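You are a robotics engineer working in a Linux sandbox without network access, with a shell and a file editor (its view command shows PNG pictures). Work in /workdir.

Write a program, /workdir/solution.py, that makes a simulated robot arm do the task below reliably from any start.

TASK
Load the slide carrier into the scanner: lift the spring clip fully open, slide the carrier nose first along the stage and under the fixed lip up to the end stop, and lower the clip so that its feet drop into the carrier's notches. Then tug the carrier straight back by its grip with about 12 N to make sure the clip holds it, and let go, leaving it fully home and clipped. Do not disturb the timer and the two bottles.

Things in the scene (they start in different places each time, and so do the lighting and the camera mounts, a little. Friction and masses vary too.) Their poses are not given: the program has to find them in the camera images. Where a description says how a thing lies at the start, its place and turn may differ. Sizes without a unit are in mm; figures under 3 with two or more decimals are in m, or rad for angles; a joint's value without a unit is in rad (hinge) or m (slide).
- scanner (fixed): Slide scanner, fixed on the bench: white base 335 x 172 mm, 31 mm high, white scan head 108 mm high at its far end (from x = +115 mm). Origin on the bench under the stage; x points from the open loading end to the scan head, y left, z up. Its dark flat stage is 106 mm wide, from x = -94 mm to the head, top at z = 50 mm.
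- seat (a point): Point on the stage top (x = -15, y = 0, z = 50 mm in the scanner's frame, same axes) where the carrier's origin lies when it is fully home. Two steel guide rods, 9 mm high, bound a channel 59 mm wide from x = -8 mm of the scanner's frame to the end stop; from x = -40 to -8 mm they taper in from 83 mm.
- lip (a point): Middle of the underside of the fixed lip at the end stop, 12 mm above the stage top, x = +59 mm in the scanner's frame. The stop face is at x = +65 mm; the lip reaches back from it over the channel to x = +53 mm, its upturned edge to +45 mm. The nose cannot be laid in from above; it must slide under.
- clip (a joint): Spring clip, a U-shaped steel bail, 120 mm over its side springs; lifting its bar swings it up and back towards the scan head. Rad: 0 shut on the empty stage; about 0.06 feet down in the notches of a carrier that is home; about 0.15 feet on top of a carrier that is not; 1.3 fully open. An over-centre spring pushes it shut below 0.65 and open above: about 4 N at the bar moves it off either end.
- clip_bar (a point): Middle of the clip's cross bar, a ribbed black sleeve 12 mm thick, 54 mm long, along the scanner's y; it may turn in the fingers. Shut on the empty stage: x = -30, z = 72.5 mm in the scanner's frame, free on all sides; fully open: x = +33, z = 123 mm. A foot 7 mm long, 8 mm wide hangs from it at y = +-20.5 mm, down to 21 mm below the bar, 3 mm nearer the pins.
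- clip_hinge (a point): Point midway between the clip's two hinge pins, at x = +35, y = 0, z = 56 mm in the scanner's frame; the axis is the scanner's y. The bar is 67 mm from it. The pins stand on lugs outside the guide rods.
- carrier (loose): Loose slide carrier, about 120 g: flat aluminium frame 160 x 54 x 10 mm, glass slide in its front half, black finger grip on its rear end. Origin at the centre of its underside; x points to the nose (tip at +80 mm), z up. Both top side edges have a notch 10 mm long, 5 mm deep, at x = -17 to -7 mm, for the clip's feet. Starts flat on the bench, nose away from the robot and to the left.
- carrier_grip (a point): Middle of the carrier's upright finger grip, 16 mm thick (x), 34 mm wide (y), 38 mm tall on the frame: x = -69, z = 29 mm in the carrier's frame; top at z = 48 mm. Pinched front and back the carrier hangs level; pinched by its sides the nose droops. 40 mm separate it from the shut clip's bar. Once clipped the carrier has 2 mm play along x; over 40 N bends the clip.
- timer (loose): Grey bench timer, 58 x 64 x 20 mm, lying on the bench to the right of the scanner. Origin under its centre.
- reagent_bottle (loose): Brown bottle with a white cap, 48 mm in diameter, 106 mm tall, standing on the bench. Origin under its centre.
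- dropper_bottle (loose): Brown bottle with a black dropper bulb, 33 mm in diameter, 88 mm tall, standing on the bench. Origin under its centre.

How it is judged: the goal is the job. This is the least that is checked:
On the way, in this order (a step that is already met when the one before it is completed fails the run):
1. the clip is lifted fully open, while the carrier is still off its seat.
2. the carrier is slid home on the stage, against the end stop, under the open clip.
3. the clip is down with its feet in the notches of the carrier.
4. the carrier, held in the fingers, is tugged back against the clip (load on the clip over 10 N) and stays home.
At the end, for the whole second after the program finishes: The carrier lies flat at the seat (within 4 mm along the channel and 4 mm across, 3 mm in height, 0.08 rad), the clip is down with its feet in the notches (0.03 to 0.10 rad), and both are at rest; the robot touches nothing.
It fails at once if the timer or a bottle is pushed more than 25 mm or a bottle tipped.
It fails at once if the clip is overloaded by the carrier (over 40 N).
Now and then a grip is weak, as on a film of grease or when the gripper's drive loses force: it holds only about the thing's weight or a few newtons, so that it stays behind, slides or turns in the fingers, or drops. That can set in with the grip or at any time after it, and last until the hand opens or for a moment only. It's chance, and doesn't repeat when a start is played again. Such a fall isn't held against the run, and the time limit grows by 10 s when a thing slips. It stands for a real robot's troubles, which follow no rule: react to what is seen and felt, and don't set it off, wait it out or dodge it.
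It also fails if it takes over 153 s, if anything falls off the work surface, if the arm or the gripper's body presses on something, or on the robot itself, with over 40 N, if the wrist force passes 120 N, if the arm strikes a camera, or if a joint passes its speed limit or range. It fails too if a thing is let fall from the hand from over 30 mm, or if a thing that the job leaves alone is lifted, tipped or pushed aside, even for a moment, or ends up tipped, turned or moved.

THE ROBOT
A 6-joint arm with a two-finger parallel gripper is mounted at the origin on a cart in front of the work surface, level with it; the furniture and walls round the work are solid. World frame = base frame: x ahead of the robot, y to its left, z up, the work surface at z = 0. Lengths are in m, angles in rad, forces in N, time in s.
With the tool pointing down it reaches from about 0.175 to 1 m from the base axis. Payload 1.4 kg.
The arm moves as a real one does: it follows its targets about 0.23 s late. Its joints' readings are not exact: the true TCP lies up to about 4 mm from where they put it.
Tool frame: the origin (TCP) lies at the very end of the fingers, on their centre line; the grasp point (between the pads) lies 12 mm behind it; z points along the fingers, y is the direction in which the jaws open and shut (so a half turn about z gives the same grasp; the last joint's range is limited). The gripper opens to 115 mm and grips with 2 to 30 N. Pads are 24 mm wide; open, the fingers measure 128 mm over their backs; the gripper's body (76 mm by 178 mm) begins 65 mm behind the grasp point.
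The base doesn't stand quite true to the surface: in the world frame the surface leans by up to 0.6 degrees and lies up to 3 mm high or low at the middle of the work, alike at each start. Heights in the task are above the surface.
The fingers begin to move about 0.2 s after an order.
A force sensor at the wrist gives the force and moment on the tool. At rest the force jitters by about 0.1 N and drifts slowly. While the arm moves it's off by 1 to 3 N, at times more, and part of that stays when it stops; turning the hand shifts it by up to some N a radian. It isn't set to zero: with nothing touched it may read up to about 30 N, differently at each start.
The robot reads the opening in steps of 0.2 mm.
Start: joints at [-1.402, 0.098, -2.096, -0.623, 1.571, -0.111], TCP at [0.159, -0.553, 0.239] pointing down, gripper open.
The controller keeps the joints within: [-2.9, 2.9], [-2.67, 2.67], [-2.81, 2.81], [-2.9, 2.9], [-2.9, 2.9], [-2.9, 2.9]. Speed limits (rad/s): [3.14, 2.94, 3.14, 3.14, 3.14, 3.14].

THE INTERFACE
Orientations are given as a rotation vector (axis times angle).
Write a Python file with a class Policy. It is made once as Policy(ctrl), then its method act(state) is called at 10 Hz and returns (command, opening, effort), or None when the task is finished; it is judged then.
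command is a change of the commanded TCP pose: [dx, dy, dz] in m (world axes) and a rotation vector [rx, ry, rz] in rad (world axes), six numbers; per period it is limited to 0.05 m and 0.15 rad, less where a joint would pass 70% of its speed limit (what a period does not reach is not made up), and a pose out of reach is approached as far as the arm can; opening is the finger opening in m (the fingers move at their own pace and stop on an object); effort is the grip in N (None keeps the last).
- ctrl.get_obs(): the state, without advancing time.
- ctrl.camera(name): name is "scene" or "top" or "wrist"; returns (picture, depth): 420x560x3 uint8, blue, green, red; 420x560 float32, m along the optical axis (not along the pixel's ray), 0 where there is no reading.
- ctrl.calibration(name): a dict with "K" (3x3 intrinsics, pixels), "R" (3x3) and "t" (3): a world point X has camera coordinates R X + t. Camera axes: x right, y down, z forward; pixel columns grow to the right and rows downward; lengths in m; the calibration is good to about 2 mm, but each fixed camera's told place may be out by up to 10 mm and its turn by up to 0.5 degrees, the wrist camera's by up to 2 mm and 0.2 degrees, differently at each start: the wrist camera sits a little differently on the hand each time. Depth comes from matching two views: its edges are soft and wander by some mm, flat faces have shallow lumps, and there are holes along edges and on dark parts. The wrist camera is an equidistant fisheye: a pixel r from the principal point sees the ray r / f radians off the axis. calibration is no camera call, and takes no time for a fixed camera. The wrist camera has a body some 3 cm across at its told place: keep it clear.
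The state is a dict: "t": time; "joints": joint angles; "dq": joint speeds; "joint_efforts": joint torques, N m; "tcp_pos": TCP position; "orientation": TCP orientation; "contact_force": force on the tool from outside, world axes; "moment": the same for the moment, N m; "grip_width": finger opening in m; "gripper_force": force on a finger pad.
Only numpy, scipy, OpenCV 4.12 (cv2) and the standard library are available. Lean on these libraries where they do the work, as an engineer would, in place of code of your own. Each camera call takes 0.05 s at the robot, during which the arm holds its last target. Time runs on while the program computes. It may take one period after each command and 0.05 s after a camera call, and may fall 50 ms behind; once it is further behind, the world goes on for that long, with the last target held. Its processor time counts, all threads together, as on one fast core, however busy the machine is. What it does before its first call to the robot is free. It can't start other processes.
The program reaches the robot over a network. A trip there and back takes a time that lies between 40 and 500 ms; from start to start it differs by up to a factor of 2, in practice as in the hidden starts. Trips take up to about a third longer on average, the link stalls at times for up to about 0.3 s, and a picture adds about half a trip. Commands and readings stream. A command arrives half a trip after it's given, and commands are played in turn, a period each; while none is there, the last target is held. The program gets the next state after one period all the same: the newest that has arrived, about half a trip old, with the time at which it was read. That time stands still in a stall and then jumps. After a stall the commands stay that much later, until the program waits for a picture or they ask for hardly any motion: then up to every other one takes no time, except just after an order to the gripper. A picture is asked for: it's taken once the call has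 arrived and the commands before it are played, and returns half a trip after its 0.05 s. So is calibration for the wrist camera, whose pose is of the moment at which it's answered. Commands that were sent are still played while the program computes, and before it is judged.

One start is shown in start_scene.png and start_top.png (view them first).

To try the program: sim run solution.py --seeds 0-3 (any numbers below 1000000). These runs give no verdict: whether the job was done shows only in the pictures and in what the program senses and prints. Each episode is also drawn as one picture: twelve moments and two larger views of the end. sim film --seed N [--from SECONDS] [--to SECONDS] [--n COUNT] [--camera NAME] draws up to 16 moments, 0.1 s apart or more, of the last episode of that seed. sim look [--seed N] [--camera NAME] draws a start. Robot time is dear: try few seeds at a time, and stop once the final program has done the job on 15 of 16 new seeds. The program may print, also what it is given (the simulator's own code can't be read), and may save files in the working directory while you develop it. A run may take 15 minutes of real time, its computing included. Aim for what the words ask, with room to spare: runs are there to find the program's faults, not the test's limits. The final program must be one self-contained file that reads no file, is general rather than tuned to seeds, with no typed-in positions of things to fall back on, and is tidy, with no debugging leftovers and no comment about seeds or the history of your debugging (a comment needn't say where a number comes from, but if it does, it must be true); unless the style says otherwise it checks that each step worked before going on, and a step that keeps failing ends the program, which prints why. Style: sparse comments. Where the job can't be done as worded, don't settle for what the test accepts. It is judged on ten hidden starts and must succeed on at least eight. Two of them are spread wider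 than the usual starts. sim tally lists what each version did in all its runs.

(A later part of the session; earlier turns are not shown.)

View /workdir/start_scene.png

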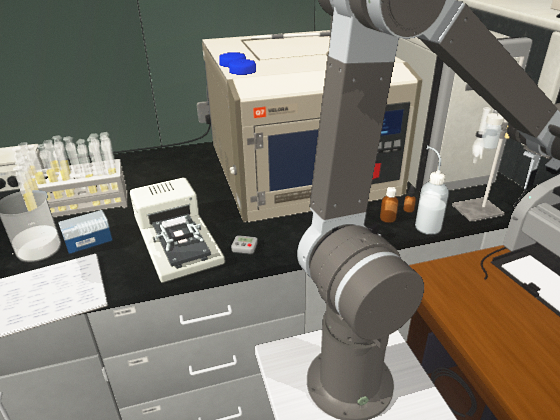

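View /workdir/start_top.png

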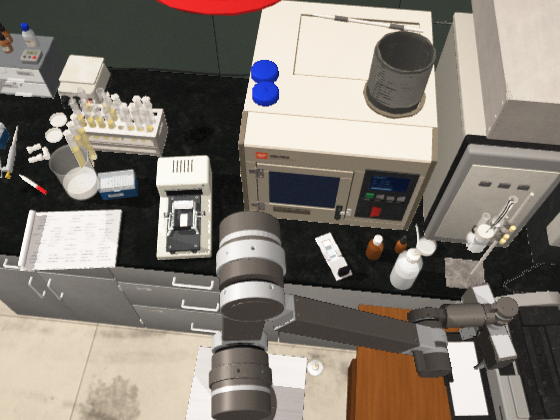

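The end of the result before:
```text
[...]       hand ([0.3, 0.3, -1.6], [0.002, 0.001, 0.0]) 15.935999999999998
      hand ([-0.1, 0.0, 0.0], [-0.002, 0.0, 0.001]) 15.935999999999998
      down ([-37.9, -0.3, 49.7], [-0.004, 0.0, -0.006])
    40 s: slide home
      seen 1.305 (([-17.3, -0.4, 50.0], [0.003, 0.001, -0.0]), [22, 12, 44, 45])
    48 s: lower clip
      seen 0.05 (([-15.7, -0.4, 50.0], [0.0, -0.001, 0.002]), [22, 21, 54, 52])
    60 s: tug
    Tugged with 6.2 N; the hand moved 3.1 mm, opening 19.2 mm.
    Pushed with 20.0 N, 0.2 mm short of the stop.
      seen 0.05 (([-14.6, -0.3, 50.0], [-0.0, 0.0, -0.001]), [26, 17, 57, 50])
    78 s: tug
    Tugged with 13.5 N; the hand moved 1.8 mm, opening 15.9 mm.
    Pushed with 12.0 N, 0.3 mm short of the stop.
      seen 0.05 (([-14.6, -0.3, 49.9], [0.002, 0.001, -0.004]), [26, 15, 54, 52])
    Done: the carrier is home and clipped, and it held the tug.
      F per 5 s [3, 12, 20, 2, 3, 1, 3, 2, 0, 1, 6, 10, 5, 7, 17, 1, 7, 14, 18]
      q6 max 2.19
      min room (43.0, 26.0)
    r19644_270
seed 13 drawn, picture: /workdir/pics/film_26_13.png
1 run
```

```bash
cd /workdir; python3 - <<'E'
import cv2,numpy as np
fs=['pics/look_1.png']+open('looks.txt').read().split()
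o=[]
for i,f in enumerate(fs):
    g=cv2.cvtColor(cv2.resize(cv2.imread(f),(560,420)),cv2.COLOR_BGR2GRAY)[232:275,285:360]
    b=cv2.erode(g,np.ones((5,5)));o.append((10+i,int(np.median(g)),int(np.percentile(b[b<110],90)),int(g.max())))
print(o)
s=open('p2.py').read()
s=s.replace('''        yield from self.push_to_stop()

    def push_to_stop(self):''','''        yield from self.open(CAGE)
        yield from self.hold(0.4)
        yield from self.push_to_stop(self.force())

    def push_to_stop(self, rest):''').replace('''        yield from self.open(CAGE)
        yield from self.hold(0.4)
        rest = self.force()
''','').replace('''speed=10, ease=1)
        yield from self.push_to_stop()''','''speed=10, ease=1)
        yield from self.open(CAGE)
        yield from self.push_to_stop(rest)''')
open('p2.py','w').write(s)
a=open('p1.py').read()
a='\n'.join(l for l in a.split('\n') if 'DEBUG' not in l)
import re
t=re.sub(r'\n{4,}','\n\n\n',a+s)
open('solution.py','w').write(t)
E
cat solution.py
```

```text
[(10, 37, 35, 250), (11, 26, 24, 251), (12, 25, 23, 251), (13, 37, 35, 252), (14, 28, 26, 243), (15, 40, 38, 246), (16, 28, 25, 250), (17, 35, 36, 247), (18, 28, 26, 248), (19, 31, 33, 252), (20, 43, 46, 252), (21, 31, 31, 251), (22, 29, 27, 252), (23, 27, 25, 251), (24, 30, 33, 245), (25, 35, 32, 249), (26, 29, 27, 245), (27, 26, 24, 100), (28, 25, 22, 252), (29, 28, 25, 252), (30, 32, 32, 249), (31, 25, 22, 251), (32, 27, 25, 247), (33, 29, 26, 252), (34, 40, 42, 250), (35, 39, 37, 245), (36, 35, 36, 249), (37, 27, 24, 252), (38, 37, 35, 250), (39, 26, 24, 250), (40, 35, 34, 253), (41, 33, 34, 251), (42, 30, 31, 245), (43, 26, 23, 250), (44, 27, 24, 252), (45, 23, 22, 247)]
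"""Load the slide carrier into the scanner, clip it, and check the clip with a tug."""
from collections import Counter, deque

import cv2
import numpy as np
from numpy.linalg import inv, norm
from scipy.ndimage import map_coordinates
from scipy.optimize import least_squares
from scipy.spatial.transform import Rotation

cv2.setNumThreads(1)
MM = 1e-3

# Geometry in each thing's own frame, in mm. Rectangles are (x0, x1, y0, y1).
STAGE_Z = 50
SEAT = (-15, 0, STAGE_Z)
HINGE = np.array([35, 0, 56])
BAR_ARM, BAR_RADIUS, BAR_SHUT_ELEVATION = 67.06, 6, 0.2486
GRIP_X, GRIP_THICK = -69, 16
SCANNER_RELIEF = [((-104, 239, -90, 90), 31), ((-98, 115, -57, 57), 50),
                  ((-52, 78, 28, 72), 60), ((-52, 78, -72, -28), 60),
                  ((41, 80, -40, 40), 67), ((104, 239, -90, 90), 110)]

# A face is its height, flat patches on it, and edges as (start, end, outward normal).
STAGE_FACE = (STAGE_Z,
              [(-88, -56, -46, 46), (-14, 38, -22, 22), (82, 100, -32, 32)],
              [((-88, 53), (-6, 53), (0, 1)), ((-88, -53), (-6, -53), (0, -1)),
               ((58, 53), (100, 53), (0, 1)), ((58, -53), (100, -53), (0, -1)),
               ((-94, -48), (-94, 48), (-1, 0))])
CARRIER_FACE = (10,
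                [(-54, -22, -22, 22), (0, 76, 17, 23), (0, 76, -23, -17), (66, 76, -17, 17)],
                [((-76, 27), (-21, 27), (0, 1)), ((-76, -27), (-21, -27), (0, -1)),
                 ((-3, 27), (76, 27), (0, 1)), ((-3, -27), (76, -27), (0, -1)),
                 ((79.5, -22), (79.5, 22), (1, 0)),
                 ((-80, 19), (-80, 25), (-1, 0)), ((-80, -25), (-80, -19), (-1, 0))])
GRIP_FACE = (48, [],
             [((-77, -13), (-77, 13), (-1, 0)), ((-61, -13), (-61, 13), (1, 0))])

# The tool pointing down in a thing's frame, jaws along its x, camera on its right.
HAND = np.array([[0, -1, 0, 0], [-1, 0, 0, 0], [0, 0, -1, 0], [0, 0, 0, 1.]])
REACH = (0.2, 1.0, -0.8, 0.8)  # m, the region searched in the fixed cameras
LOOK_Z, CARRY_Z = 155, 88      # mm above the bench: fingertips when looking, carrier when carried
GRASP_Z, CAGE = 18, 21         # mm: fingertips above the carrier's underside; loose opening round its grip
TUG = 12                       # N on the clip
STIFFNESS = 8                  # N/mm, roughly the arm's
LAG = 1.2                      # s from a command until its whole effect is reported
TRIES = 4


class Failure(Exception):
    pass


def pose(xyz=(0, 0, 0), rotvec=(0, 0, 0)):
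    T = np.eye(4)
    T[:3, :3] = Rotation.from_rotvec(rotvec).as_matrix()
    T[:3, 3] = xyz
    return T


def shift(x=0, y=0, z=0):
    """Translation given in mm."""
    return pose(np.array([x, y, z]) * MM)


def apply(T, points):
    return points @ T[:3, :3].T + T[:3, 3]


def local(T, points):
    """World points in the frame T, in mm."""
    return (points - T[:3, 3]) @ T[:3, :3] / MM


def rotvec_of(T):
    return Rotation.from_matrix(T[:3, :3]).as_rotvec()


def hand_at(T, x, y, z):
    return T @ shift(x, y, z) @ HAND


def difference(A, B):
    """Offset in mm and rotation vector of the frame B in the frame A."""
    return local(A, B[:3, 3]), rotvec_of(inv(A) @ B)


def yaw_of(T):
    return np.arctan2(T[1, 0], T[0, 0])


def level(T, z):
    return pose((*T[:2, 3], z), (0, 0, yaw_of(T)))


def inside(points, rect):
    x, y = points[..., 0], points[..., 1]
    return (x > rect[0]) & (x < rect[1]) & (y > rect[2]) & (y < rect[3])


class View:
    """A picture as an organised cloud of world points."""

    def __init__(self, picture, depth, K, camera, fisheye):
        self.K, self.camera = K, camera
        v, u = np.indices(depth.shape, dtype=np.float32)
        x, y = (u - K[0, 2]) / K[0, 0], (v - K[1, 2]) / K[1, 1]
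        if fisheye:
            r = np.hypot(x, y) + 1e-9
            x, y = x * np.tan(r) / r, y * np.tan(r) / r
        self.cloud = apply(camera, np.dstack([x * depth, y * depth, depth]))
        self.valid = depth > 0
        self.smooth = cv2.morphologyEx(depth, cv2.MORPH_GRADIENT, np.ones((3, 3))) < 0.008 + 0.02 * depth
        self.grey = cv2.cvtColor(picture, cv2.COLOR_BGR2GRAY)

    def mask_hand(self, tool, opening):
        x, y, z = np.moveaxis(local(tool, self.cloud), -1, 0)
        finger = (abs(x) < 16) & (abs(abs(y) - opening / 2 - 4) < 6) & (z < 3)
        hand = (finger | ((z < -55) & (abs(x) < 60) & (abs(y) < 110))) & self.valid
        self.valid &= cv2.dilate(hand.astype(np.uint8), np.ones((5, 5))) == 0

    def obstacles(self, bench):
        """Points at the height of the hand, without the smear along depth edges."""
        z = self.cloud[..., 2] - bench
        return self.cloud[self.valid & self.smooth & (z > 0.06) & (z < 0.33)]

    def sample(self, points):
        """What the wrist camera measured along the rays to some world points (NaN if nothing)."""
        p = local(self.camera, points)
        r = np.hypot(p[..., 0], p[..., 1]) + 1e-9
        scale = self.K[0, 0] * np.arctan2(r, p[..., 2]) / r
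        at = [self.K[1, 2] + scale * p[..., 1], self.K[0, 2] + scale * p[..., 0]]
        seen = np.stack([map_coordinates(self.cloud[..., k], at, order=1) for k in range(3)], -1)
        seen[map_coordinates(self.valid, at, order=1, output=float) < 0.99] = np.nan
        return seen


def fit_plane(points, tolerance):
    """Robust z = a x + b y + c. Returns (a, b, c) and the inlier mask."""
    A = np.c_[points[:, :2], np.ones(len(points))]
    picks = np.random.default_rng(0).integers(len(points), size=(100, 3))
    guesses = (np.linalg.pinv(A[picks]) @ points[picks, 2:])[..., 0]
    plane = guesses[(abs(guesses @ A.T - points[:, 2]) < tolerance).sum(1).argmax()]
    for _ in range(3):
        good = abs(A @ plane - points[:, 2]) < tolerance
        plane = np.linalg.lstsq(A[good], points[good, 2], rcond=None)[0]
    return plane, good


def above_bench(view):
    """The view's points with heights taken above the bench, and their grey levels."""
    points, grey = view.cloud[view.valid], view.grey[view.valid]
    near = (abs(points[:, 2]) < 0.03) & (points[:, 0] > 0.25) & (grey < 80)
    if near.sum() > 500:
        plane, _ = fit_plane(points[near][::near.sum() // 500], 0.004)
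        points = points - np.outer(points[:, :2] @ plane[:2] + plane[2], [0, 0, 1])
    return points, grey


def match(layers, window, cell, yaws):
    """Best planar pose of a template. A layer is (points, rectangle, hole or None, weight)."""
    corner = np.array([window[0], window[2]])
    shape = (int((window[1] - window[0]) / cell), int((window[3] - window[2]) / cell))
    maps = []
    for points, *_ in layers:
        hits = np.histogram2d(*points[:, :2].T, shape, np.c_[corner, corner + np.array(shape) * cell])[0]
        maps.append((hits > 0).astype(np.float32))
    half = int(max(np.hypot(max(-r[0], r[1]), r[3]) for _, r, _, _ in layers) * MM / cell) + 1
    grid = np.moveaxis(np.mgrid[-half:half + 1, -half:half + 1], 0, -1) * cell / MM
    best = (-np.inf, None)
    for yaw in yaws:
        turned = grid @ pose(rotvec=(0, 0, yaw))[:2, :2]
        score = 0
        for image, (_, rect, hole, weight) in zip(maps, layers):
            kernel = inside(turned, rect) & ~inside(turned, hole or (0, 0, 0, 0))
            kernel = (kernel * weight / kernel.sum()).astype(np.float32)
            score = score + cv2.filter2D(image, -1, kernel, borderType=cv2.BORDER_CONSTANT)
        if score.max() > best[0]:
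            xy = corner + (np.array(np.unravel_index(score.argmax(), shape)) + 0.5) * cell
            best = (score.max(), pose((*xy, 0), (0, 0, yaw)))
    return best


def window_round(T, radius):
    return T[0, 3] - radius, T[0, 3] + radius, T[1, 3] - radius, T[1, 3] + radius


def match_scanner(view, window, cell, yaws):
    points, _ = above_bench(view)
    z = points[:, 2] / MM
    score, T = match([(points[abs(z - 108) < 14], (115, 235, -86, 86), None, 0.4),
                      (points[(z > 21) & (z < 85)], (-100, 110, -86, 86), None, 0.6),
                      (points[(z > 21) & (z < 125)], (-125, 260, -111, 111), (-104, 239, -90, 90), -0.7)],
                     window, cell, yaws)
    return T if score > 0.5 else None


def match_carrier(view, scanner, window, cell, yaws, clearance):
    """Rough carrier pose among points at least `clearance` mm above the bench or scanner."""
    points, grey = above_bench(view)
    keep = inside(points, window) & (abs(points[:, 2] - 0.06) < 0.08)
    points, grey = points[keep], grey[keep]
    p = local(level(scanner, 0), points)
    ground = np.zeros(len(p))
    for rect, top in SCANNER_RELIEF:
        ground[inside(p, rect)] = top
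    height = p[:, 2] - ground
    height[inside(p, (5, 240, -90, 90)) & (p[:, 2] > 80)] = -np.inf
    raised = (grey > 85) & (height > np.where(ground > 0, 5, clearance))
    pale = raised & ((height < 45) | inside(p, (-200, 110, -150, 150)))
    score, T = match([(points[pale], (-58, 80, -27, 27), None, 0.75),
                      (points[(height > 28) & (grey < 85)], (-77, -61, -17, 17), None, 0.25),
                      (points[raised], (-100, 100, -47, 47), (-84, 84, -31, 31), -0.75)],
                     window, cell, yaws)
    if score < 0.4:
        return None
    top = view.cloud[view.valid][keep][pale]
    top = local(T, top)[inside(local(T, top), (-58, 80, -27, 27))]
    return onto_plane(T, fit_plane(top[::len(top) // 500 + 1], 2.5)[0], CARRIER_FACE[0])


def onto_plane(T, plane, height):
    """Tilt and raise the frame T so that its face at `height` lies in a plane given in T."""
    a, b, c = plane
    tilt = Rotation.align_vectors([[-a, -b, 1]], [[0, 0, 1]])[0].as_rotvec()
    return T @ shift(z=c) @ pose(rotvec=tilt) @ shift(z=-height)


def edge_offsets(view, T, face, reach):
    """Rows of (x, y, nx, ny, offset): where the face ends, measured outward from its edges."""
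    height, _, edges = face
    eye = local(T, view.camera[:3, 3])
    steps = np.arange(-reach - 2, reach + 4, 0.25)
    rows = []
    for start, end, normal in edges:
        spots = np.linspace(start, end, int(np.hypot(*np.subtract(end, start)) / (2 if normal[1] else 1)))
        xy = spots[:, None] + steps[:, None] * np.array(normal)
        rays = apply(T, np.dstack([xy, np.full(xy.shape[:2], height)]) * MM)
        drop = height - local(T, view.sample(rays))[..., 2]
        for spot, line in zip(spots, drop):
            starts = np.flatnonzero((abs(line[:-24]) < 2) & (line[7:-17] < 2) & (line[8:-16] >= 2))
            if len(starts) == 0:
                continue
            k = starts[0] + 7
            ramp = np.maximum.accumulate(line[k:k + 16])
            if ramp[-1] > 5:
                # Depth edges are blurred, so take the half-way point, allowing for a visible side wall.
                wall = max(0, (eye[:2] - spot) @ normal / (eye[2] - height))
                half = min(ramp[-1] / 2, 4 if wall > 0.1 else np.inf)
                rows.append((*spot, *normal, np.interp(half, ramp, steps[k:k + 16]) - wall * half))
    return np.reshape(rows, (-1, 5))


def refine(view, T, faces):
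    """Fit a pose to a wrist view: height and tilt from the first face, the rest from all edges."""
    height, patches, _ = faces[0]
    spots = np.vstack([np.mgrid[x0:x1:2., y0:y1:2.].reshape(2, -1).T for x0, x1, y0, y1 in patches])
    spots = np.c_[spots, np.full(len(spots), height)] * MM
    for reach in (12, 6, 4):
        seen = local(T, view.sample(apply(T, spots)))
        seen = seen[abs(seen[:, 2] - height) < 3 * reach]
        if len(seen) < 0.25 * len(spots):
            return None
        plane, flat = fit_plane(seen, 1.2)
        T = onto_plane(T, plane, height)
        x, y, nx, ny, offset = np.vstack([edge_offsets(view, T, face, reach) for face in faces]).T
        if (ny != 0).sum() < 25 or (nx != 0).sum() < 6:
            return None
        A = np.c_[nx, ny, (x * ny - y * nx) / 100, np.ones(len(x))]
        fit = least_squares(lambda q: np.r_[A @ q - offset, q[3]], np.zeros(4), loss="soft_l1", f_scale=0.4)
        T = T @ pose((fit.x[0] * MM, fit.x[1] * MM, 0), (0, 0, fit.x[2] / 100))
    return T if np.median(abs(fit.fun)) < 1 and flat.sum() > 0.2 * len(spots) else None


def fit_carrier(view, guess):
    """The carrier's pose near a guess, or None unless its grip stands where it should."""
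    T = None if guess is None else refine(view, guess, [CARRIER_FACE, GRIP_FACE])
    if T is None:
        return None
    p = local(T, view.cloud[view.valid])
    return T if (inside(p, (-78, -60, -19, 19)) & (abs(p[:, 2] - 40) < 11)).sum() > 30 else None


def bar_at(angle):
    a = BAR_SHUT_ELEVATION + angle
    return HINGE + BAR_ARM * np.array([-np.cos(a), 0, np.sin(a)])


def clip_angle(view, scanner):
    p = local(scanner, view.cloud[view.valid])
    p = p[(abs(p[:, 1]) < 14) & (p[:, 2] > 66) & (abs(np.hypot(*(p - HINGE)[:, ::2].T) - BAR_ARM) < 7)]
    angles = np.arange(-0.06, 1.42, 0.005)
    votes = []
    for angle in angles:
        d = p - bar_at(angle)
        towards = local(scanner, view.camera[:3, 3]) - bar_at(angle)
        facing = d[:, ::2] @ towards[::2] > 0.5 * BAR_RADIUS * np.hypot(*towards[::2])
        votes.append(np.exp(-(np.hypot(d[:, 0], d[:, 2]) - BAR_RADIUS) ** 2 / 2)[facing].sum())
    return angles[np.argmax(votes)] if max(votes) > 25 else None


def camera_pose(calibration):
    T = np.eye(4)
    T[:3, :3], T[:3, 3] = calibration["R"], calibration["t"]
    return inv(T)


class Arm:
    """Motion and sensing. Methods that take time are generators of commands."""

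    def __init__(self, ctrl):
        self.ctrl = ctrl
        self.state = ctrl.get_obs()
        self.forces = deque(maxlen=3)
        self.target = self.tool()
        self.opening, self.effort = 36, 10
        calibration = ctrl.calibration("wrist")
        self.wrist_K, self.mount = calibration["K"], inv(self.tool()) @ camera_pose(calibration)

    def tool(self):
        return pose(self.state["tcp_pos"], self.state["orientation"])

    def width(self):
        return self.state["grip_width"] / MM

    def command(self, T):
        change = np.r_[T[:3, 3] - self.target[:3, 3], rotvec_of(T @ inv(self.target))]
        self.target = T
        return change, self.opening * MM, self.effort

    def move(self, *waypoints, speed, ease=4, abort=lambda: False):
        """Follow waypoints at `speed` mm/s, smoothed over `ease` periods."""
        poses = np.array([self.target, *waypoints])
< truncated lines 335-425 >
...] > TRIES:
                raise Failure(f"'{name}' did not work in {TRIES} tries")
            print(f"{self.state['t']:.0f} s: {name}")
            yield from step()
        print("Done: the carrier is home and clipped, and it held the tug.")

    def next_step(self):
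        seated = self.in_channel() and abs(local(self.scanner, self.carrier[:3, 3])[0] - SEAT[0]) < 4
        if seated and 0.02 < self.angle < 0.1:
            if not self.tugged:
                return self.tug
            return None if self.home else self.slide_home
        if self.angle < 1.22:
            return self.open_clip
        if not self.in_channel():
            return self.fetch_carrier
        return self.lower_clip if seated and self.home else self.slide_home

    def in_channel(self):
        if self.carrier is None:
            return False
        offset, turn = difference(self.scanner @ shift(*SEAT), self.carrier)
        return (offset[0] > -40 and abs(offset[1]) < 7 and abs(offset[2]) < 2.5
                and norm(turn[:2]) < 0.04 and abs(turn[2]) < 0.1)

    def force(self):
        return np.mean(self.forces, axis=0) @ self.scanner[:3, :3]

    def tool_x(self):
        return local(self.scanner, self.state["tcp_pos"])[0]

    # Looking

    def find_scanner(self):
        for name in ("scene", "top"):
            rough = match_scanner(self.fixed_view(name), REACH, 0.008, np.arange(-1, 1.01, 0.07))
            if rough is not None:
                break
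        else:
            raise Failure("the scanner is not in the fixed cameras' pictures")
        goal = self.camera_over(rough, -25)
        # Swing round close to the base, clear of the things on the bench.
        bearings = np.linspace(*[np.arctan2(T[1, 3], T[0, 3]) for T in (self.target, goal)], 7)
        turn = rotvec_of(goal @ inv(self.target))
        arc = [pose((0.37 * np.cos(b), 0.37 * np.sin(b), self.target[2, 3]),
                    rotvec_of(pose(rotvec=turn * k / 6) @ self.target)) for k, b in enumerate(bearings)]
        yield from self.move(*arc[1:-1], goal, speed=400, ease=5)
        for _ in range(TRIES):
            view = yield from self.wrist_view()
            T = match_scanner(view, window_round(rough, 0.3), 0.005, yaw_of(rough) + np.arange(-0.21, 0.22, 0.03))
            if T is not None:
                self.scanner = refine(view, T, [STAGE_FACE])
            self.angle = None if self.scanner is None else clip_angle(view, self.scanner)
            if self.angle is not None:
                return
        raise Failure("the wrist camera cannot make out the scanner's stage and clip")

    def look_from(self, goal):
        """Rise, cross no further out than the nearer end of the trip, and take a wrist picture."""
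        if norm(goal[:3, 3] - self.target[:3, 3]) > 0.005:
            yield from self.rise(self.scanner[2, 3] + LOOK_Z * MM)
            route = [self.target.copy(), goal.copy()]
            route[0][0, 3] = route[1][0, 3] = min(self.target[0, 3], goal[0, 3])
            far = abs(goal[1, 3] - self.target[1, 3]) > 0.15
            yield from self.move(*(route if far else []), goal, speed=300 if far else 200)
        return (yield from self.wrist_view())

    def inspect(self, expected, looks=3):
        """Read the clip's angle and, if the carrier is expected on the stage, its pose."""
        for _ in range(looks):
            view = yield from self.look_from(self.camera_over(self.scanner, -25))
            self.angle, self.carrier = clip_angle(view, self.scanner), fit_carrier(view, expected)
            if self.angle is not None and (expected is None or self.carrier is not None):
                return
        if self.angle is None:
            raise Failure("the clip's bar cannot be seen")
        self.guess = expected

    def find_carrier(self):
        """Look where the carrier was last left, then where the fixed cameras show it.

        Returns its pose and the obstacles round it."""
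        bench = self.scanner[2, 3]
        for name in (None, "top", "scene"):
            if name:
                parked = self.camera_over(self.scanner, -25)
                if norm(parked[:3, 3] - self.target[:3, 3]) > 0.005:
                    yield from self.look_from(parked)
                overview = self.fixed_view(name)
                rough = match_carrier(overview, self.scanner, REACH, 0.006, np.arange(-0.7, 2.2, 0.1), -15)
                self.guess = rough
            for _ in range(2):
                if self.guess is None:
                    break
                spot = level(self.guess, bench)
                view = yield from self.look_from(shift(x=-25) @ self.camera_over(spot, -25))
                self.guess = match_carrier(view, self.scanner, window_round(spot, 0.22), 0.004,
                                           np.arange(-0.8, 2.4, 0.07), 4)
                found = fit_carrier(view, self.guess)
                if found is not None:
                    self.guess = found
                    if name:
                        # The carrier, seen by both cameras, gives the fixed camera's error.
                        self.surroundings = overview.obstacles(bench) + found[:3, 3] - rough[:3, 3]
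                    return found, np.vstack([self.surroundings, view.obstacles(bench)[::3]])
        raise Failure("the carrier cannot be found lying upright")

    # The clip

    def bar_hand(self, angle, depth):
        return hand_at(self.scanner, *(bar_at(angle) - (0, 0, depth)))

    def holds_bar(self):
        return abs(self.width() - 2 * BAR_RADIUS) < 2.5

    def pinch_bar(self, angle, depth):
        self.opening = 34
        yield from self.move(self.bar_hand(angle, -27), speed=200)
        yield from self.move(self.bar_hand(angle, depth), speed=60)
        yield from self.settle()
        yield from self.pinch(7)

    def swing(self, start, stop, depth, speed):
        path = [self.bar_hand(angle, depth) for angle in np.linspace(start, stop, 16)]
        yield from self.move(*path, speed=speed, abort=lambda: self.width() < BAR_RADIUS)
        yield from self.settle()

    def open_clip(self):
        self.home = self.tugged = False
        start = self.angle if self.angle > 0.02 else 0
        yield from self.pinch_bar(start, 10)
        if start == 0 and self.width() > BAR_RADIUS:
            # The shut bar is rigid along x, so where it draws the hand shows the camera's error.
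            error = self.tool_x() - bar_at(0)[0]
            error += np.sign(error) * np.clip(self.width() / 2 - BAR_RADIUS, 0, 3)
            self.scanner = self.scanner @ shift(x=error)
            self.mount = shift(y=-error) @ self.mount
        if self.width() > BAR_RADIUS:
            yield from self.swing(start, 1.27, 10, speed=40)
        yield from self.open(34)
        yield from self.inspect(self.carrier)

    def lower_clip(self):
        yield from self.pinch_bar(1.3, 13)
        # Check the hold half-way: empty fingers must not come down on top of the bar.
        if self.holds_bar():
            yield from self.swing(1.3, 0.42, 13, speed=45)
        if self.holds_bar():
            yield from self.swing(0.42, 0.09, 13, speed=25)
        yield from self.open(34)
        yield from self.inspect(self.carrier)

    # The carrier

    def holds_grip(self, tolerance=1.5):
        return abs(self.width() - GRIP_THICK) < tolerance

    def choose_grasp(self, carrier, obstacles):
        """The most upright, deepest pinch that leaves room round the hand, in the carrier's frame."""
        near = obstacles[norm(obstacles[:, :2] - carrier[:2, 3], axis=1) < 0.25]
        grasps = [shift(GRIP_X, 0, z + 12) @ pose(rotvec=(-lean, 0, 0)) @ shift(z=-12) @ HAND
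                  for z in (GRASP_Z, 25, 32, 38) for lean in (0, 0.15, 0.3, 0.45)]
        room = np.array([self.clearance(carrier @ grasp, near) for grasp in grasps])
        if room.max() < 1:
            raise Failure("there is no room for the hand at the carrier's grip")
        return grasps[np.argmax(room >= min(20, room.max() - 2))]

    def reach_grip(self, goal):
        offset, turn = difference(goal, self.target)
        if abs(offset[1]) > 3 or norm(offset) > 25 or norm(turn[::2]) > 0.06:
            above = goal @ shift(z=-50)
            yield from self.open(36)
            yield from self.rise(above[2, 3])
            yield from self.move(above, speed=200)
        yield from self.move(goal, speed=70)
        yield from self.settle()

    def carrier_in_hand(self, held):
        """The carrier's pose in the tool frame, or None."""
        view = yield from self.wrist_view()
        seen = refine(view, self.tool() @ held, [CARRIER_FACE]) if self.holds_grip(6) else None
        return None if seen is None else inv(self.tool()) @ seen

    def carry_route(self, start, obstacles):
        """Carrier poses from the pick to over the stage, keeping the nose short of anything tall."""
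        S = self.scanner
        side = np.clip(local(S, start[:3, 3])[1], -55, 55)
        p = obstacles - (0, 0, S[2, 3])
        tall = inside(p, (start[0, 3], 2, start[1, 3], S[1, 3] - 0.13)) & (abs(p[:, 2] - 0.095) < 0.03)
        limit = apply(S, np.array([12, side, 0]) * MM)[0]
        if tall.sum() > 50:
            limit = min(limit, np.percentile(p[tall, 0], 2) - 0.025)
        entry = S @ shift(-68, side, CARRY_Z)
        route = []
        for xy_yaw in np.linspace(*[(*T[:2, 3], yaw_of(T)) for T in (start, entry)], 7):
            T = pose((*xy_yaw[:2], entry[2, 3]), (0, 0, xy_yaw[2]))
            nose = apply(T, np.array([[80, 27, 0], [80, -27, 0]]) * MM)[:, 0].max()
            T[0, 3] -= max(0, nose - limit)
            route.append(T)
        return route + [S @ shift(-65, 0, CARRY_Z), S @ shift(-50, 0, STAGE_Z + 27)]

    def fetch_carrier(self):
        self.carrier, self.home = None, False
        start, obstacles = yield from self.find_carrier()
        self.carrier = start
        if self.in_channel():
            return
        self.carrier = None
        if start[2, 2] < np.cos(0.75):
            raise Failure("the carrier lies too tilted to pick up")
        route, held = self.carry_route(start, obstacles), inv(self.choose_grasp(start, obstacles))
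        grasp = start @ inv(held)

        yield from self.reach_grip(grasp)
        yield from self.pinch(25)
        yield from self.rise(grasp[2, 3] + 22 * MM)
        seen = yield from self.carrier_in_hand(held)
        offset, turn = difference(held, held if seen is None else seen)
        if seen is None or norm(offset[1:]) > 5 or norm(turn) > 0.05 or not self.holds_grip():
            print("The carrier is not held firmly; putting it back.")
            if self.width() > GRIP_THICK / 2:
                self.effort = 6
                yield from self.move(shift(z=3) @ grasp, speed=30)
            yield from self.open(36)
            return

        yield from self.rise((route[0] @ inv(held))[2, 3] - 10 * MM)
        yield from self.move(*[T @ inv(held) for T in route], speed=170, ease=5,
                             abort=lambda: self.width() < GRIP_THICK / 2)
        self.guess = self.tool() @ held
        if self.width() > GRIP_THICK / 2:
            seen = yield from self.carrier_in_hand(seen)
            self.guess = self.tool() @ held
        if self.width() < GRIP_THICK / 2:
            print("The carrier dropped from the fingers.")
            self.opening = 36
            return
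        yield from self.set_down(held, seen)

    def set_down(self, held, seen):
        """Lay the carrier in the channel and slide it in until its weight is well over the stage."""
        if seen is not None and norm(difference(held, seen)[1]) < 0.25:
            held = seen
        S = self.scanner
        self.effort = 8
        yield from self.move(S @ shift(-50, 0, STAGE_Z + 10) @ inv(held), speed=50, ease=3)
        yield from self.move(S @ shift(-50, 0, STAGE_Z + 0.3) @ inv(held), speed=15, ease=3)
        self.guess = S @ shift(-38, 0, STAGE_Z)
        yield from self.move(self.guess @ shift(z=0.3) @ inv(held), speed=25)
        yield from self.settle()
        yield from self.open(CAGE)
        view = yield from self.wrist_view()
        self.carrier = refine(view, self.guess, [CARRIER_FACE])
        if not self.in_channel():
            print("The carrier is not seen lying flat in the channel.")
            yield from self.open(36)
            yield from self.inspect(self.guess, looks=1)

    def slide_home(self):
        yield from self.reach_grip(hand_at(self.carrier, GRIP_X, 0, GRASP_Z))
        yield from self.open(CAGE)
        yield from self.hold(0.4)
        yield from self.push_to_stop(self.force())

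    def push_to_stop(self, rest):
        """Push with the fingers loose round the grip, so that stage and rods guide the carrier."""
        S, grip_home = self.scanner, SEAT[0] + GRIP_X
        y = local(S, self.target[:3, 3])[1]
        touch = grip_home + (CAGE - GRIP_THICK) / 2
        yield from self.move(hand_at(S, touch - 2, y / 2, STAGE_Z + GRASP_Z), speed=20)
        for beyond in (1.3, 2.3, 3.3):
            yield from self.move(hand_at(S, touch + beyond, y / 2, STAGE_Z + GRASP_Z), speed=6, ease=1)
            yield from self.hold(LAG)
            push = (rest - self.force())[0]
            short = grip_home - (self.tool_x() - (self.width() - GRIP_THICK) / 2)
            if push > 6 and short < 0.6:
                break
        self.home = push > 6 and abs(short) < 1.3
        print(f"Pushed with {push:.1f} N, {short:.1f} mm short of the stop.")
        yield from self.open(36)
        yield from self.inspect(S @ shift(*SEAT) @ shift(-short))

    def tug(self):
        self.home = False
        y = local(self.scanner, apply(self.carrier, np.array([GRIP_X * MM, 0, 0])))[1]
        yield from self.reach_grip(hand_at(self.scanner @ shift(*SEAT), GRIP_X, y, GRASP_Z))
        yield from self.hold(0.6)
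        rest, grasp = self.force(), self.target
        yield from self.pinch(25)
        step = 1.7
        for _ in range(8):
            # A little downward too, because the arm deflects upward as it pulls.
            yield from self.move(self.target @ shift(y=step, z=0.15 * step), speed=6, ease=1)
            yield from self.hold(LAG)
            pull, _, press = self.force() - rest
            travel = SEAT[0] + GRIP_X - self.tool_x()
            if not self.holds_grip() or travel > 3.5:
                break
            # Friction on the stage takes part of the pull, the more the harder the carrier bears on it.
            lacking = TUG + 1.5 + np.clip(0.4 * (press + 5), 0, 1.5) - pull
            if lacking < 0.8:
                self.tugged = True
                break
            step = np.clip(lacking / STIFFNESS, 0.3, 1)
        print(f"Tugged with {pull:.1f} N; the hand moved {travel:.1f} mm, opening {self.width():.1f} mm.")
        yield from self.move(grasp @ shift(y=max(travel, 0)), speed=10, ease=1)
        yield from self.open(CAGE)
        yield from self.push_to_stop(rest)
```

```bash
cd /workdir; python3 - <<'E'
s=open('solution.py').read()
s=s.replace('''def match_carrier(view, scanner, window, cell, yaws, clearance):
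    """Rough carrier pose among points at least `clearance` mm above the bench or scanner."""''','''def match_carrier(view, scanner, window, cell, yaws, floor):
    """Rough carrier pose, from pale points on top of the scanner or over `floor` mm above the bench."""''').replace("np.where(ground > 0, 5, clearance)","np.where(ground > 0, 5, floor)")
s=s.replace('''    def choose_grasp(''','''    def dropped(self):
        return self.width() < GRIP_THICK / 2

    def choose_grasp(''')
s=s.replace("            if self.width() > GRIP_THICK / 2:\n","            if not self.dropped():\n").replace("        if self.width() > GRIP_THICK / 2:\n","        if not self.dropped():\n").replace("        if self.width() < GRIP_THICK / 2:\n","        if self.dropped():\n")
s=s.replace(''' speed=170, ease=5,
                             abort=lambda: self.width() < GRIP_THICK / 2)''',''' speed=170, ease=5, abort=self.dropped)''')
a=s.index("        S = self.scanner\n        self.effort = 8");b=s.index("        yield from self.settle()\n        yield from self.open(CAGE)")
s=s[:a]+'''        self.effort = 8
        for x, z, speed in ((-50, 10, 50), (-50, 0.3, 15), (-38, 0.3, 25)):
            self.guess = self.scanner @ shift(x, 0, STAGE_Z + z)
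            yield from self.move(self.guess @ inv(held), speed=speed, ease=3, abort=self.dropped)
'''+s[b:]
open('solution.py','w').write(s)
E
grep -n "dropped" solution.py; awk 'length>115' solution.py; sim run solution.py --seeds 100-107
```

```text
581:    def dropped(self):
647:            if not self.dropped():
654:        yield from self.move(*[T @ inv(held) for T in route], speed=170, ease=5, abort=self.dropped)
656:        if not self.dropped():
659:        if self.dropped():
660:            print("The carrier dropped from the fingers.")
672:            yield from self.move(self.guess @ inv(held), speed=speed, ease=3, abort=self.dropped)
seed 100: ran (88.53 s, 0.88 s of it while the program computed)
  peaks (forces smoothed over 0.04 s; joint_speed as a share of its limit): {'wrist_N': 16.87, 'joint_speed': 0.43}
  printed:
    7 s: open clip
    19 s: fetch carrier
    44 s: slide home
    Pushed with 9.2 N, 0.2 mm short of the stop.
    53 s: lower clip
    67 s: tug
    Tugged with 14.5 N; the hand moved 1.7 mm, opening 15.9 mm.
    Pushed with 12.0 N, 0.1 mm short of the stop.
    Done: the carrier is home and clipped, and it held the tug.
seed 101: ran (79.91 s, 1.06 s of it while the program computed)
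  peaks (forces smoothed over 0.04 s; joint_speed as a share of its limit): {'wrist_N': 19.41, 'joint_speed': 0.38}
  printed:
    6 s: open clip
    17 s: fetch carrier
    40 s: slide home
    Pushed with 10.5 N, 0.1 mm short of the stop.
    49 s: lower clip
    61 s: tug
    Tugged with 13.9 N; the hand moved 1.6 mm, opening 15.9 mm.
    Pushed with 11.6 N, 0.1 mm short of the stop.
    Done: the carrier is home and clipped, and it held the tug.
seed 102: ran (86.5 s, 0.94 s of it while the program computed)
  peaks (forces smoothed over 0.04 s; joint_speed as a share of its limit): {'wrist_N': 18.3, 'joint_speed': 0.41}
  printed:
    6 s: open clip
    18 s: fetch carrier
    43 s: slide home
    Pushed with 10.1 N, 0.1 mm short of the stop.
    52 s: lower clip
    65 s: tug
    Tugged with 15.3 N; the hand moved 1.7 mm, opening 15.9 mm.
    Pushed with 12.2 N, 0.1 mm short of the stop.
    Done: the carrier is home and clipped, and it held the tug.
seed 103: ran (108.94 s, 0.71 s of it while the program computed)
  peaks (forces smoothed over 0.04 s; joint_speed as a share of its limit): {'wrist_N': 21.14, 'joint_speed': 0.37}
  printed:
    6 s: open clip
    19 s: fetch carrier
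    43 s: slide home
    Pushed with 11.9 N, 0.2 mm short of the stop.
    52 s: lower clip
    65 s: tug
    Tugged with 14.1 N; the hand moved 1.9 mm, opening 16.4 mm.
    Pushed with 11.6 N, 0.1 mm short of the stop.
    90 s: tug
    Tugged with 13.5 N; the hand moved 1.7 mm, opening 15.9 mm.
    Pushed with 11.9 N, 0.2 mm short of the stop.
    Done: the carrier is home and clipped, and it held the tug.
seed 104: ran (78.68 s, 1.06 s of it while the program computed)
  peaks (forces smoothed over 0.04 s; joint_speed as a share of its limit): {'wrist_N': 20.96, 'joint_speed': 0.51}
  printed:
    6 s: open clip
    17 s: fetch carrier
    38 s: slide home
    Pushed with 9.3 N, 0.1 mm short of the stop.
    47 s: lower clip
    59 s: tug
    Tugged with 14.8 N; the hand moved 1.7 mm, opening 15.9 mm.
    Pushed with 12.2 N, 0.2 mm short of the stop.
    Done: the carrier is home and clipped, and it held the tug.
seed 105: ran (78.9 s, 1.07 s of it while the program computed)
  peaks (forces smoothed over 0.04 s; joint_speed as a share of its limit): {'wrist_N': 20.95, 'joint_speed': 0.4}
  printed:
    6 s: open clip
    17 s: fetch carrier
    39 s: slide home
    Pushed with 11.9 N, 0.3 mm short of the stop.
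    48 s: lower clip
    61 s: tug
    Tugged with 13.9 N; the hand moved 1.8 mm, opening 15.9 mm.
    Pushed with 11.9 N, 0.2 mm short of the stop.
    Done: the carrier is home and clipped, and it held the tug.
seed 106: ran (100.14 s, 1.39 s of it while the program computed)
  peaks (forces smoothed over 0.04 s; joint_speed as a share of its limit): {'wrist_N': 20.09, 'joint_speed': 0.43}
  printed:
    7 s: open clip
    19 s: fetch carrier
    The carrier is not held firmly; putting it back.
    35 s: fetch carrier
    58 s: slide home
    Pushed with 10.7 N, 0.1 mm short of the stop.
    67 s: lower clip
    81 s: tug
    Tugged with 13.1 N; the hand moved 1.6 mm, opening 15.9 mm.
    Pushed with 12.1 N, 0.1 mm short of the stop.
    Done: the carrier is home and clipped, and it held the tug.
seed 107: ran (108.47 s, 1.14 s of it while the program computed)
  peaks (forces smoothed over 0.04 s; joint_speed as a share of its limit): {'wrist_N': 20.42, 'joint_speed': 0.49}
  printed:
    7 s: open clip
    19 s: fetch carrier
    44 s: slide home
    Pushed with 12.1 N, 0.0 mm short of the stop.
    54 s: lower clip
    68 s: tug
    Tugged with 10.5 N; the hand moved 2.3 mm, opening 17.9 mm.
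    Pushed with 11.7 N, -0.0 mm short of the stop.
    89 s: tug
    Tugged with 14.4 N; the hand moved 1.6 mm, opening 15.9 mm.
    Pushed with 12.0 N, -0.0 mm short of the stop.
    Done: the carrier is home and clipped, and it held the tug.
seed 100 drawn, picture: /workdir/pics/film_34_100.png
seed 101 drawn, picture: /workdir/pics/film_34_101.png
seed 102 drawn, picture: /workdir/pics/film_34_102.png
seed 103 drawn, picture: /workdir/pics/film_34_103.png
seed 104 drawn, picture: /workdir/pics/film_34_104.png
seed 105 drawn, picture: /workdir/pics/film_34_105.png
seed 106 drawn, picture: /workdir/pics/film_34_106.png
seed 107 drawn, picture: /workdir/pics/film_34_107.png
8 run
```

```bash
cd /workdir; sim run solution.py --seeds 108-115
```

View /workdir/pics/film_34_106.png

```text
seed 108: ran (88.87 s, 1.0 s of it while the program computed)
  peaks (forces smoothed over 0.04 s; joint_speed as a share of its limit): {'wrist_N': 19.73, 'joint_speed': 0.6}
  printed:
    7 s: open clip
    19 s: fetch carrier
    44 s: slide home
    Pushed with 9.7 N, 0.1 mm short of the stop.
    54 s: lower clip
    68 s: tug
    Tugged with 15.3 N; the hand moved 1.7 mm, opening 15.9 mm.
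    Pushed with 11.1 N, 0.1 mm short of the stop.
    Done: the carrier is home and clipped, and it held the tug.
seed 109: ran (77.97 s, 1.16 s of it while the program computed)
  peaks (forces smoothed over 0.04 s; joint_speed as a share of its limit): {'wrist_N': 20.73, 'joint_speed': 0.41}
  printed:
    6 s: open clip
    17 s: fetch carrier
    39 s: slide home
    Pushed with 12.1 N, 0.3 mm short of the stop.
    48 s: lower clip
    60 s: tug
    Tugged with 13.7 N; the hand moved 1.8 mm, opening 15.9 mm.
    Pushed with 11.8 N, 0.2 mm short of the stop.
    Done: the carrier is home and clipped, and it held the tug.
seed 110: ran (85.1 s, 1.11 s of it while the program computed)
  peaks (forces smoothed over 0.04 s; joint_speed as a share of its limit): {'wrist_N': 20.46, 'joint_speed': 0.5}
  printed:
    6 s: open clip
    19 s: fetch carrier
    43 s: slide home
    Pushed with 10.3 N, 0.1 mm short of the stop.
    52 s: lower clip
    65 s: tug
    Tugged with 13.9 N; the hand moved 1.6 mm, opening 15.9 mm.
    Pushed with 11.8 N, 0.0 mm short of the stop.
    Done: the carrier is home and clipped, and it held the tug.
seed 111: ran (112.87 s, 1.31 s of it while the program computed)
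  peaks (forces smoothed over 0.04 s; joint_speed as a share of its limit): {'wrist_N': 21.3, 'joint_speed': 0.47}
  printed:
    6 s: open clip
    17 s: fetch carrier
    The carrier is not held firmly; putting it back.
    32 s: fetch carrier
    53 s: slide home
    Pushed with 11.8 N, 0.0 mm short of the stop.
    62 s: lower clip
    74 s: tug
    Tugged with 11.0 N; the hand moved 2.2 mm, opening 17.7 mm.
    Pushed with 12.0 N, 0.0 mm short of the stop.
    94 s: tug
    Tugged with 14.1 N; the hand moved 1.6 mm, opening 15.9 mm.
    Pushed with 12.0 N, 0.1 mm short of the stop.
    Done: the carrier is home and clipped, and it held the tug.
seed 112: ran (80.94 s, 1.11 s of it while the program computed)
  peaks (forces smoothed over 0.04 s; joint_speed as a share of its limit): {'wrist_N': 19.8, 'joint_speed': 0.42}
  printed:
    6 s: open clip
    17 s: fetch carrier
    41 s: slide home
    Pushed with 10.1 N, 0.2 mm short of the stop.
    50 s: lower clip
    62 s: tug
    Tugged with 13.4 N; the hand moved 1.7 mm, opening 15.9 mm.
    Pushed with 11.8 N, 0.2 mm short of the stop.
    Done: the carrier is home and clipped, and it held the tug.
seed 113: ran (99.75 s, 1.03 s of it while the program computed)
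  peaks (forces smoothed over 0.04 s; joint_speed as a share of its limit): {'wrist_N': 21.57, 'joint_speed': 0.38}
  printed:
    6 s: open clip
    18 s: fetch carrier
    40 s: slide home
    Pushed with 11.6 N, 0.1 mm short of the stop.
    49 s: lower clip
    63 s: tug
    Tugged with 7.5 N; the hand moved 2.6 mm, opening 18.2 mm.
    Pushed with 11.8 N, 0.0 mm short of the stop.
    80 s: tug
    Tugged with 13.2 N; the hand moved 1.6 mm, opening 15.9 mm.
    Pushed with 11.9 N, 0.1 mm short of the stop.
    Done: the carrier is home and clipped, and it held the tug.
seed 114: ran (85.99 s, 0.97 s of it while the program computed)
  peaks (forces smoothed over 0.04 s; joint_speed as a share of its limit): {'wrist_N': 20.65, 'joint_speed': 0.39}
  printed:
    6 s: open clip
    19 s: fetch carrier
    44 s: slide home
    Pushed with 11.5 N, 0.0 mm short of the stop.
    53 s: lower clip
    66 s: tug
    Tugged with 14.7 N; the hand moved 1.6 mm, opening 15.9 mm.
    Pushed with 11.8 N, 0.0 mm short of the stop.
    Done: the carrier is home and clipped, and it held the tug.
seed 115: ran (85.53 s, 1.0 s of it while the program computed)
  peaks (forces smoothed over 0.04 s; joint_speed as a share of its limit): {'wrist_N': 21.79, 'joint_speed': 0.44}
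  printed:
    6 s: open clip
    18 s: fetch carrier
    42 s: slide home
    Pushed with 12.0 N, -0.0 mm short of the stop.
    52 s: lower clip
    66 s: tug
    Tugged with 14.2 N; the hand moved 1.5 mm, opening 15.9 mm.
    Pushed with 11.9 N, -0.1 mm short of the stop.
    Done: the carrier is home and clipped, and it held the tug.
seed 108 drawn, picture: /workdir/pics/film_42_108.png
seed 109 drawn, picture: /workdir/pics/film_42_109.png
seed 110 drawn, picture: /workdir/pics/film_42_110.png
seed 111 drawn, picture: /workdir/pics/film_42_111.png
seed 112 drawn, picture: /workdir/pics/film_42_112.png
seed 113 drawn, picture: /workdir/pics/film_42_113.png
seed 114 drawn, picture: /workdir/pics/film_42_114.png
seed 115 drawn, picture: /workdir/pics/film_42_115.png
8 run
```

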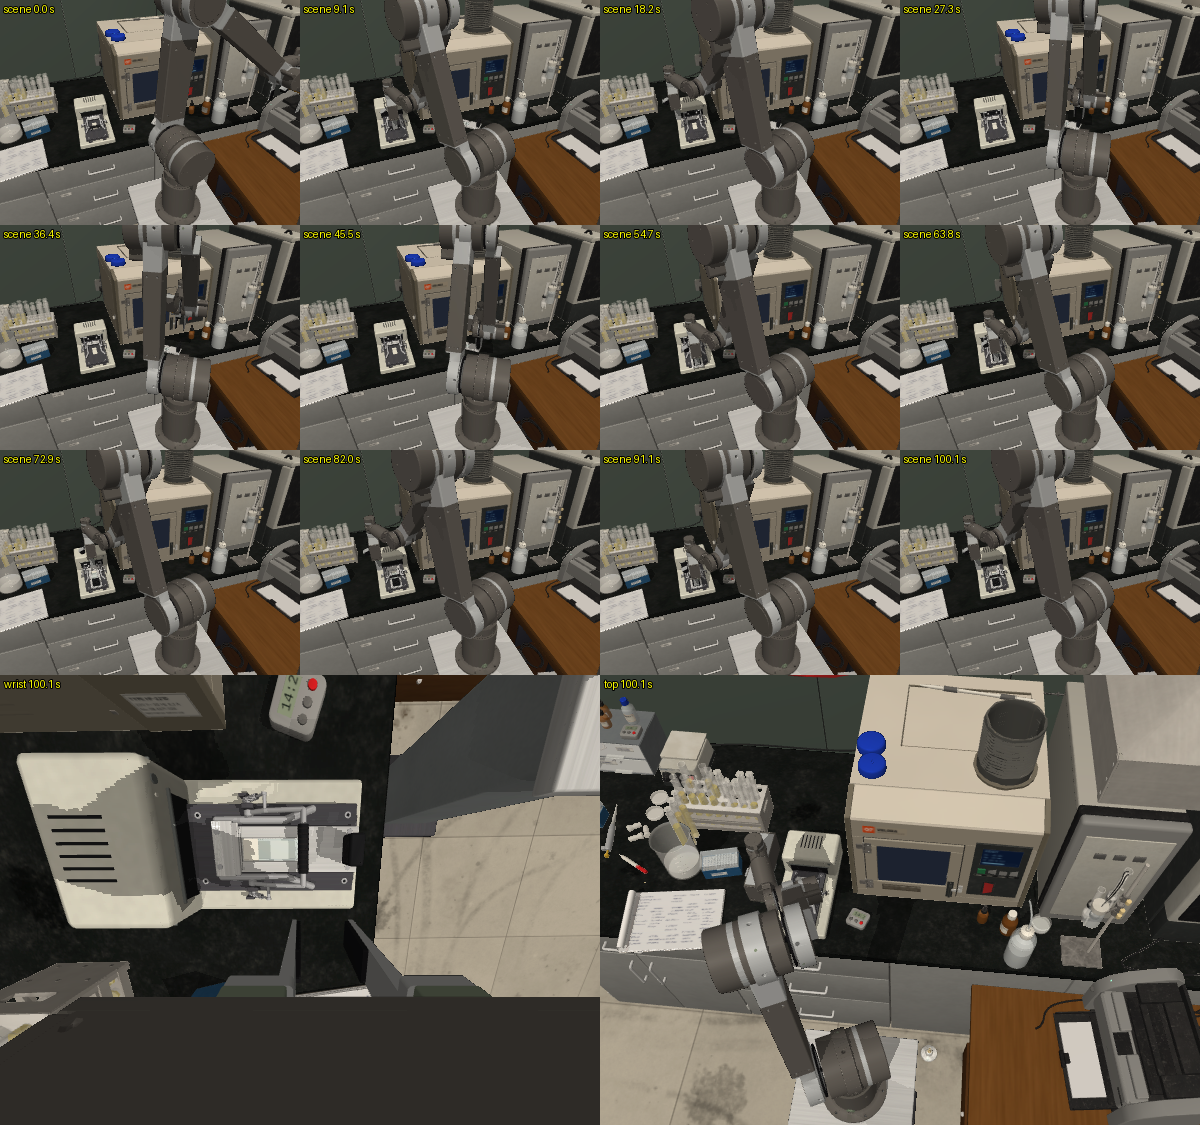

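```bash
cd /workdir; python3 - <<'E'
import cv2,numpy as np,glob
o=[]
for s in range(100,116):
    im=cv2.imread(glob.glob(f'pics/film_*_{s}.png')[0])
    w=cv2.resize(im[760:930,160:400],(254,180))
    a=im[0:225,0:300];b=im[450:675,900:1200]
    cr=lambda t:cv2.resize(np.hstack([t[105:150,105:150],t[85:130,180:235]]),None,fx=2,fy=2,interpolation=cv2.INTER_CUBIC)
    t=np.hstack([w,cv2.convertScaleAbs(np.vstack([cr(a),cr(b)]),alpha=1.6)]);cv2.putText(t,str(s),(3,15),0,.5,(0,255,255));o.append(t)
cv2.imwrite('pics/ends.png',np.vstack([np.hstack(o[i:i+4]) for i in range(0,16,4)]))
E
sim tally | tail -30; python3 -m pyflakes solution.py 2>/dev/null; grep -n -i "debug\|seed\|open('" solution.py
```

View /workdir/pics/ends.png

```text
version 1, cap.py: 6 runs, on seeds 0-5; peak wrist force 0 N, highest fall 0 mm, largest shift of a thing to be left alone 0 mm
version 2, cap.py: 1 runs, on seeds 0; peak wrist force 0 N, highest fall 0 mm, largest shift of a thing to be left alone 0 mm
version 3, dev.py: 1 runs, on seeds 0; peak wrist force 27 N, highest fall 0 mm, largest shift of a thing to be left alone 0 mm
version 4, dev.py: 3 runs, on seeds 1-3; peak wrist force 31 N, highest fall 0 mm, largest shift of a thing to be left alone 0 mm
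version 5, dev.py: 6 runs, on seeds 4-9; peak wrist force 30 N, highest fall 0 mm, largest shift of a thing to be left alone 0 mm
version 6, dev.py: 4 runs, on seeds 7,37-38,43; peak wrist force 21 N, highest fall 0 mm, largest shift of a thing to be left alone 0 mm
version 7, f_mid.py: 1 runs, on seeds 10; peak wrist force 20 N, highest fall 57 mm, largest shift of a thing to be left alone 0 mm
version 8, f_edge.py: 1 runs, on seeds 11; peak wrist force 21 N, highest fall 17 mm, largest shift of a thing to be left alone 0 mm
version 9, f_bar.py: 1 runs, on seeds 12; peak wrist force 21 N, highest fall 0 mm, largest shift of a thing to be left alone 0 mm
version 10, f_edge.py: 1 runs, on seeds 11; peak wrist force 21 N, highest fall 17 mm, largest shift of a thing to be left alone 0 mm
version 11, f_short.py: 1 runs, on seeds 13; peak wrist force 22 N, highest fall 0 mm, largest shift of a thing to be left alone 0 mm
version 12, solution.py as it stands: 16 runs, on seeds 100-115; peak wrist force 22 N, highest fall 0 mm, largest shift of a thing to be left alone 0 mm
```

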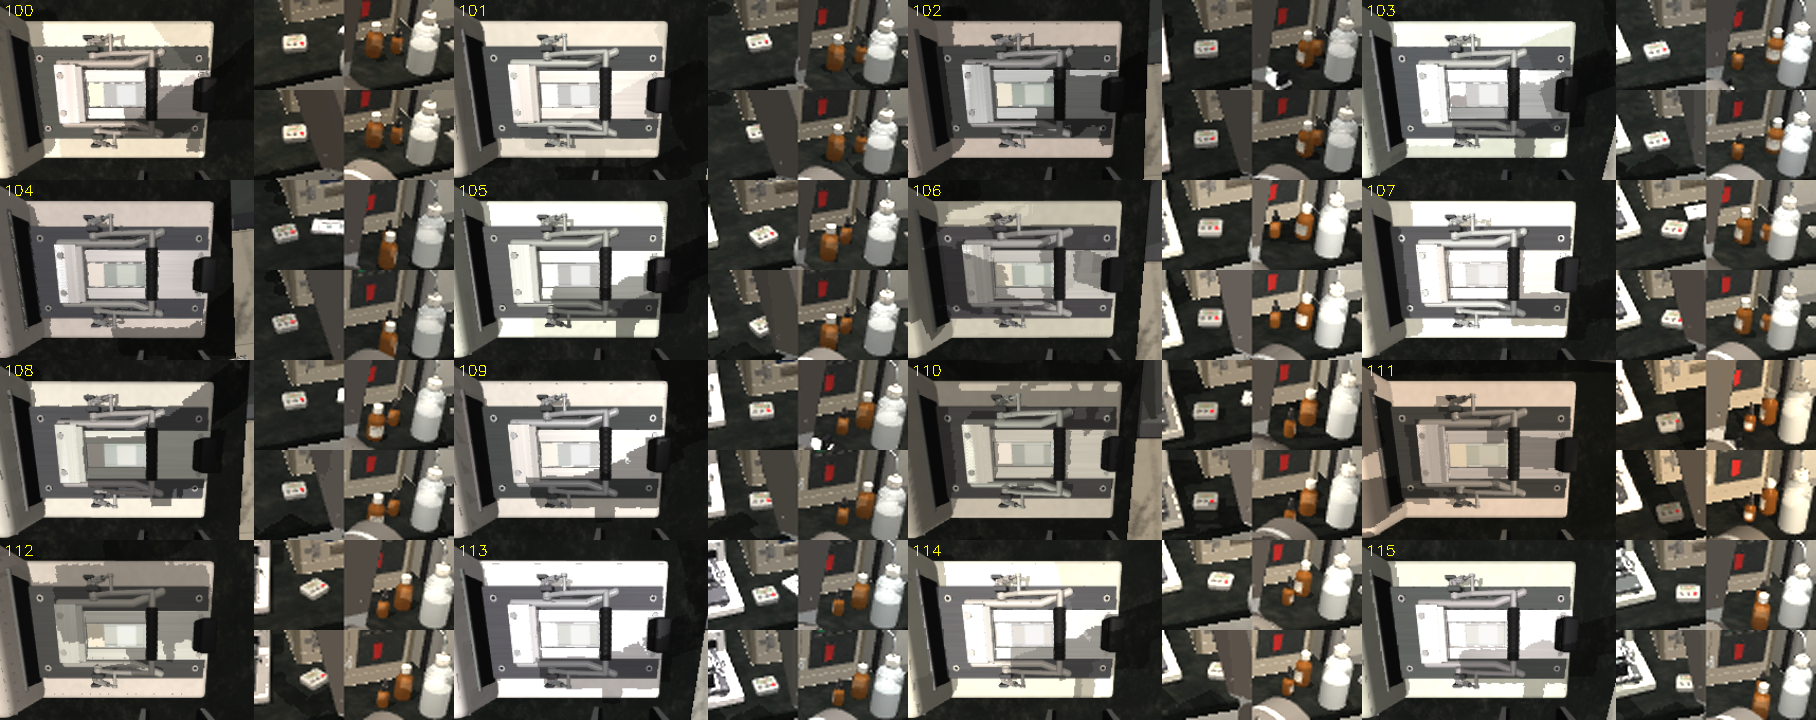

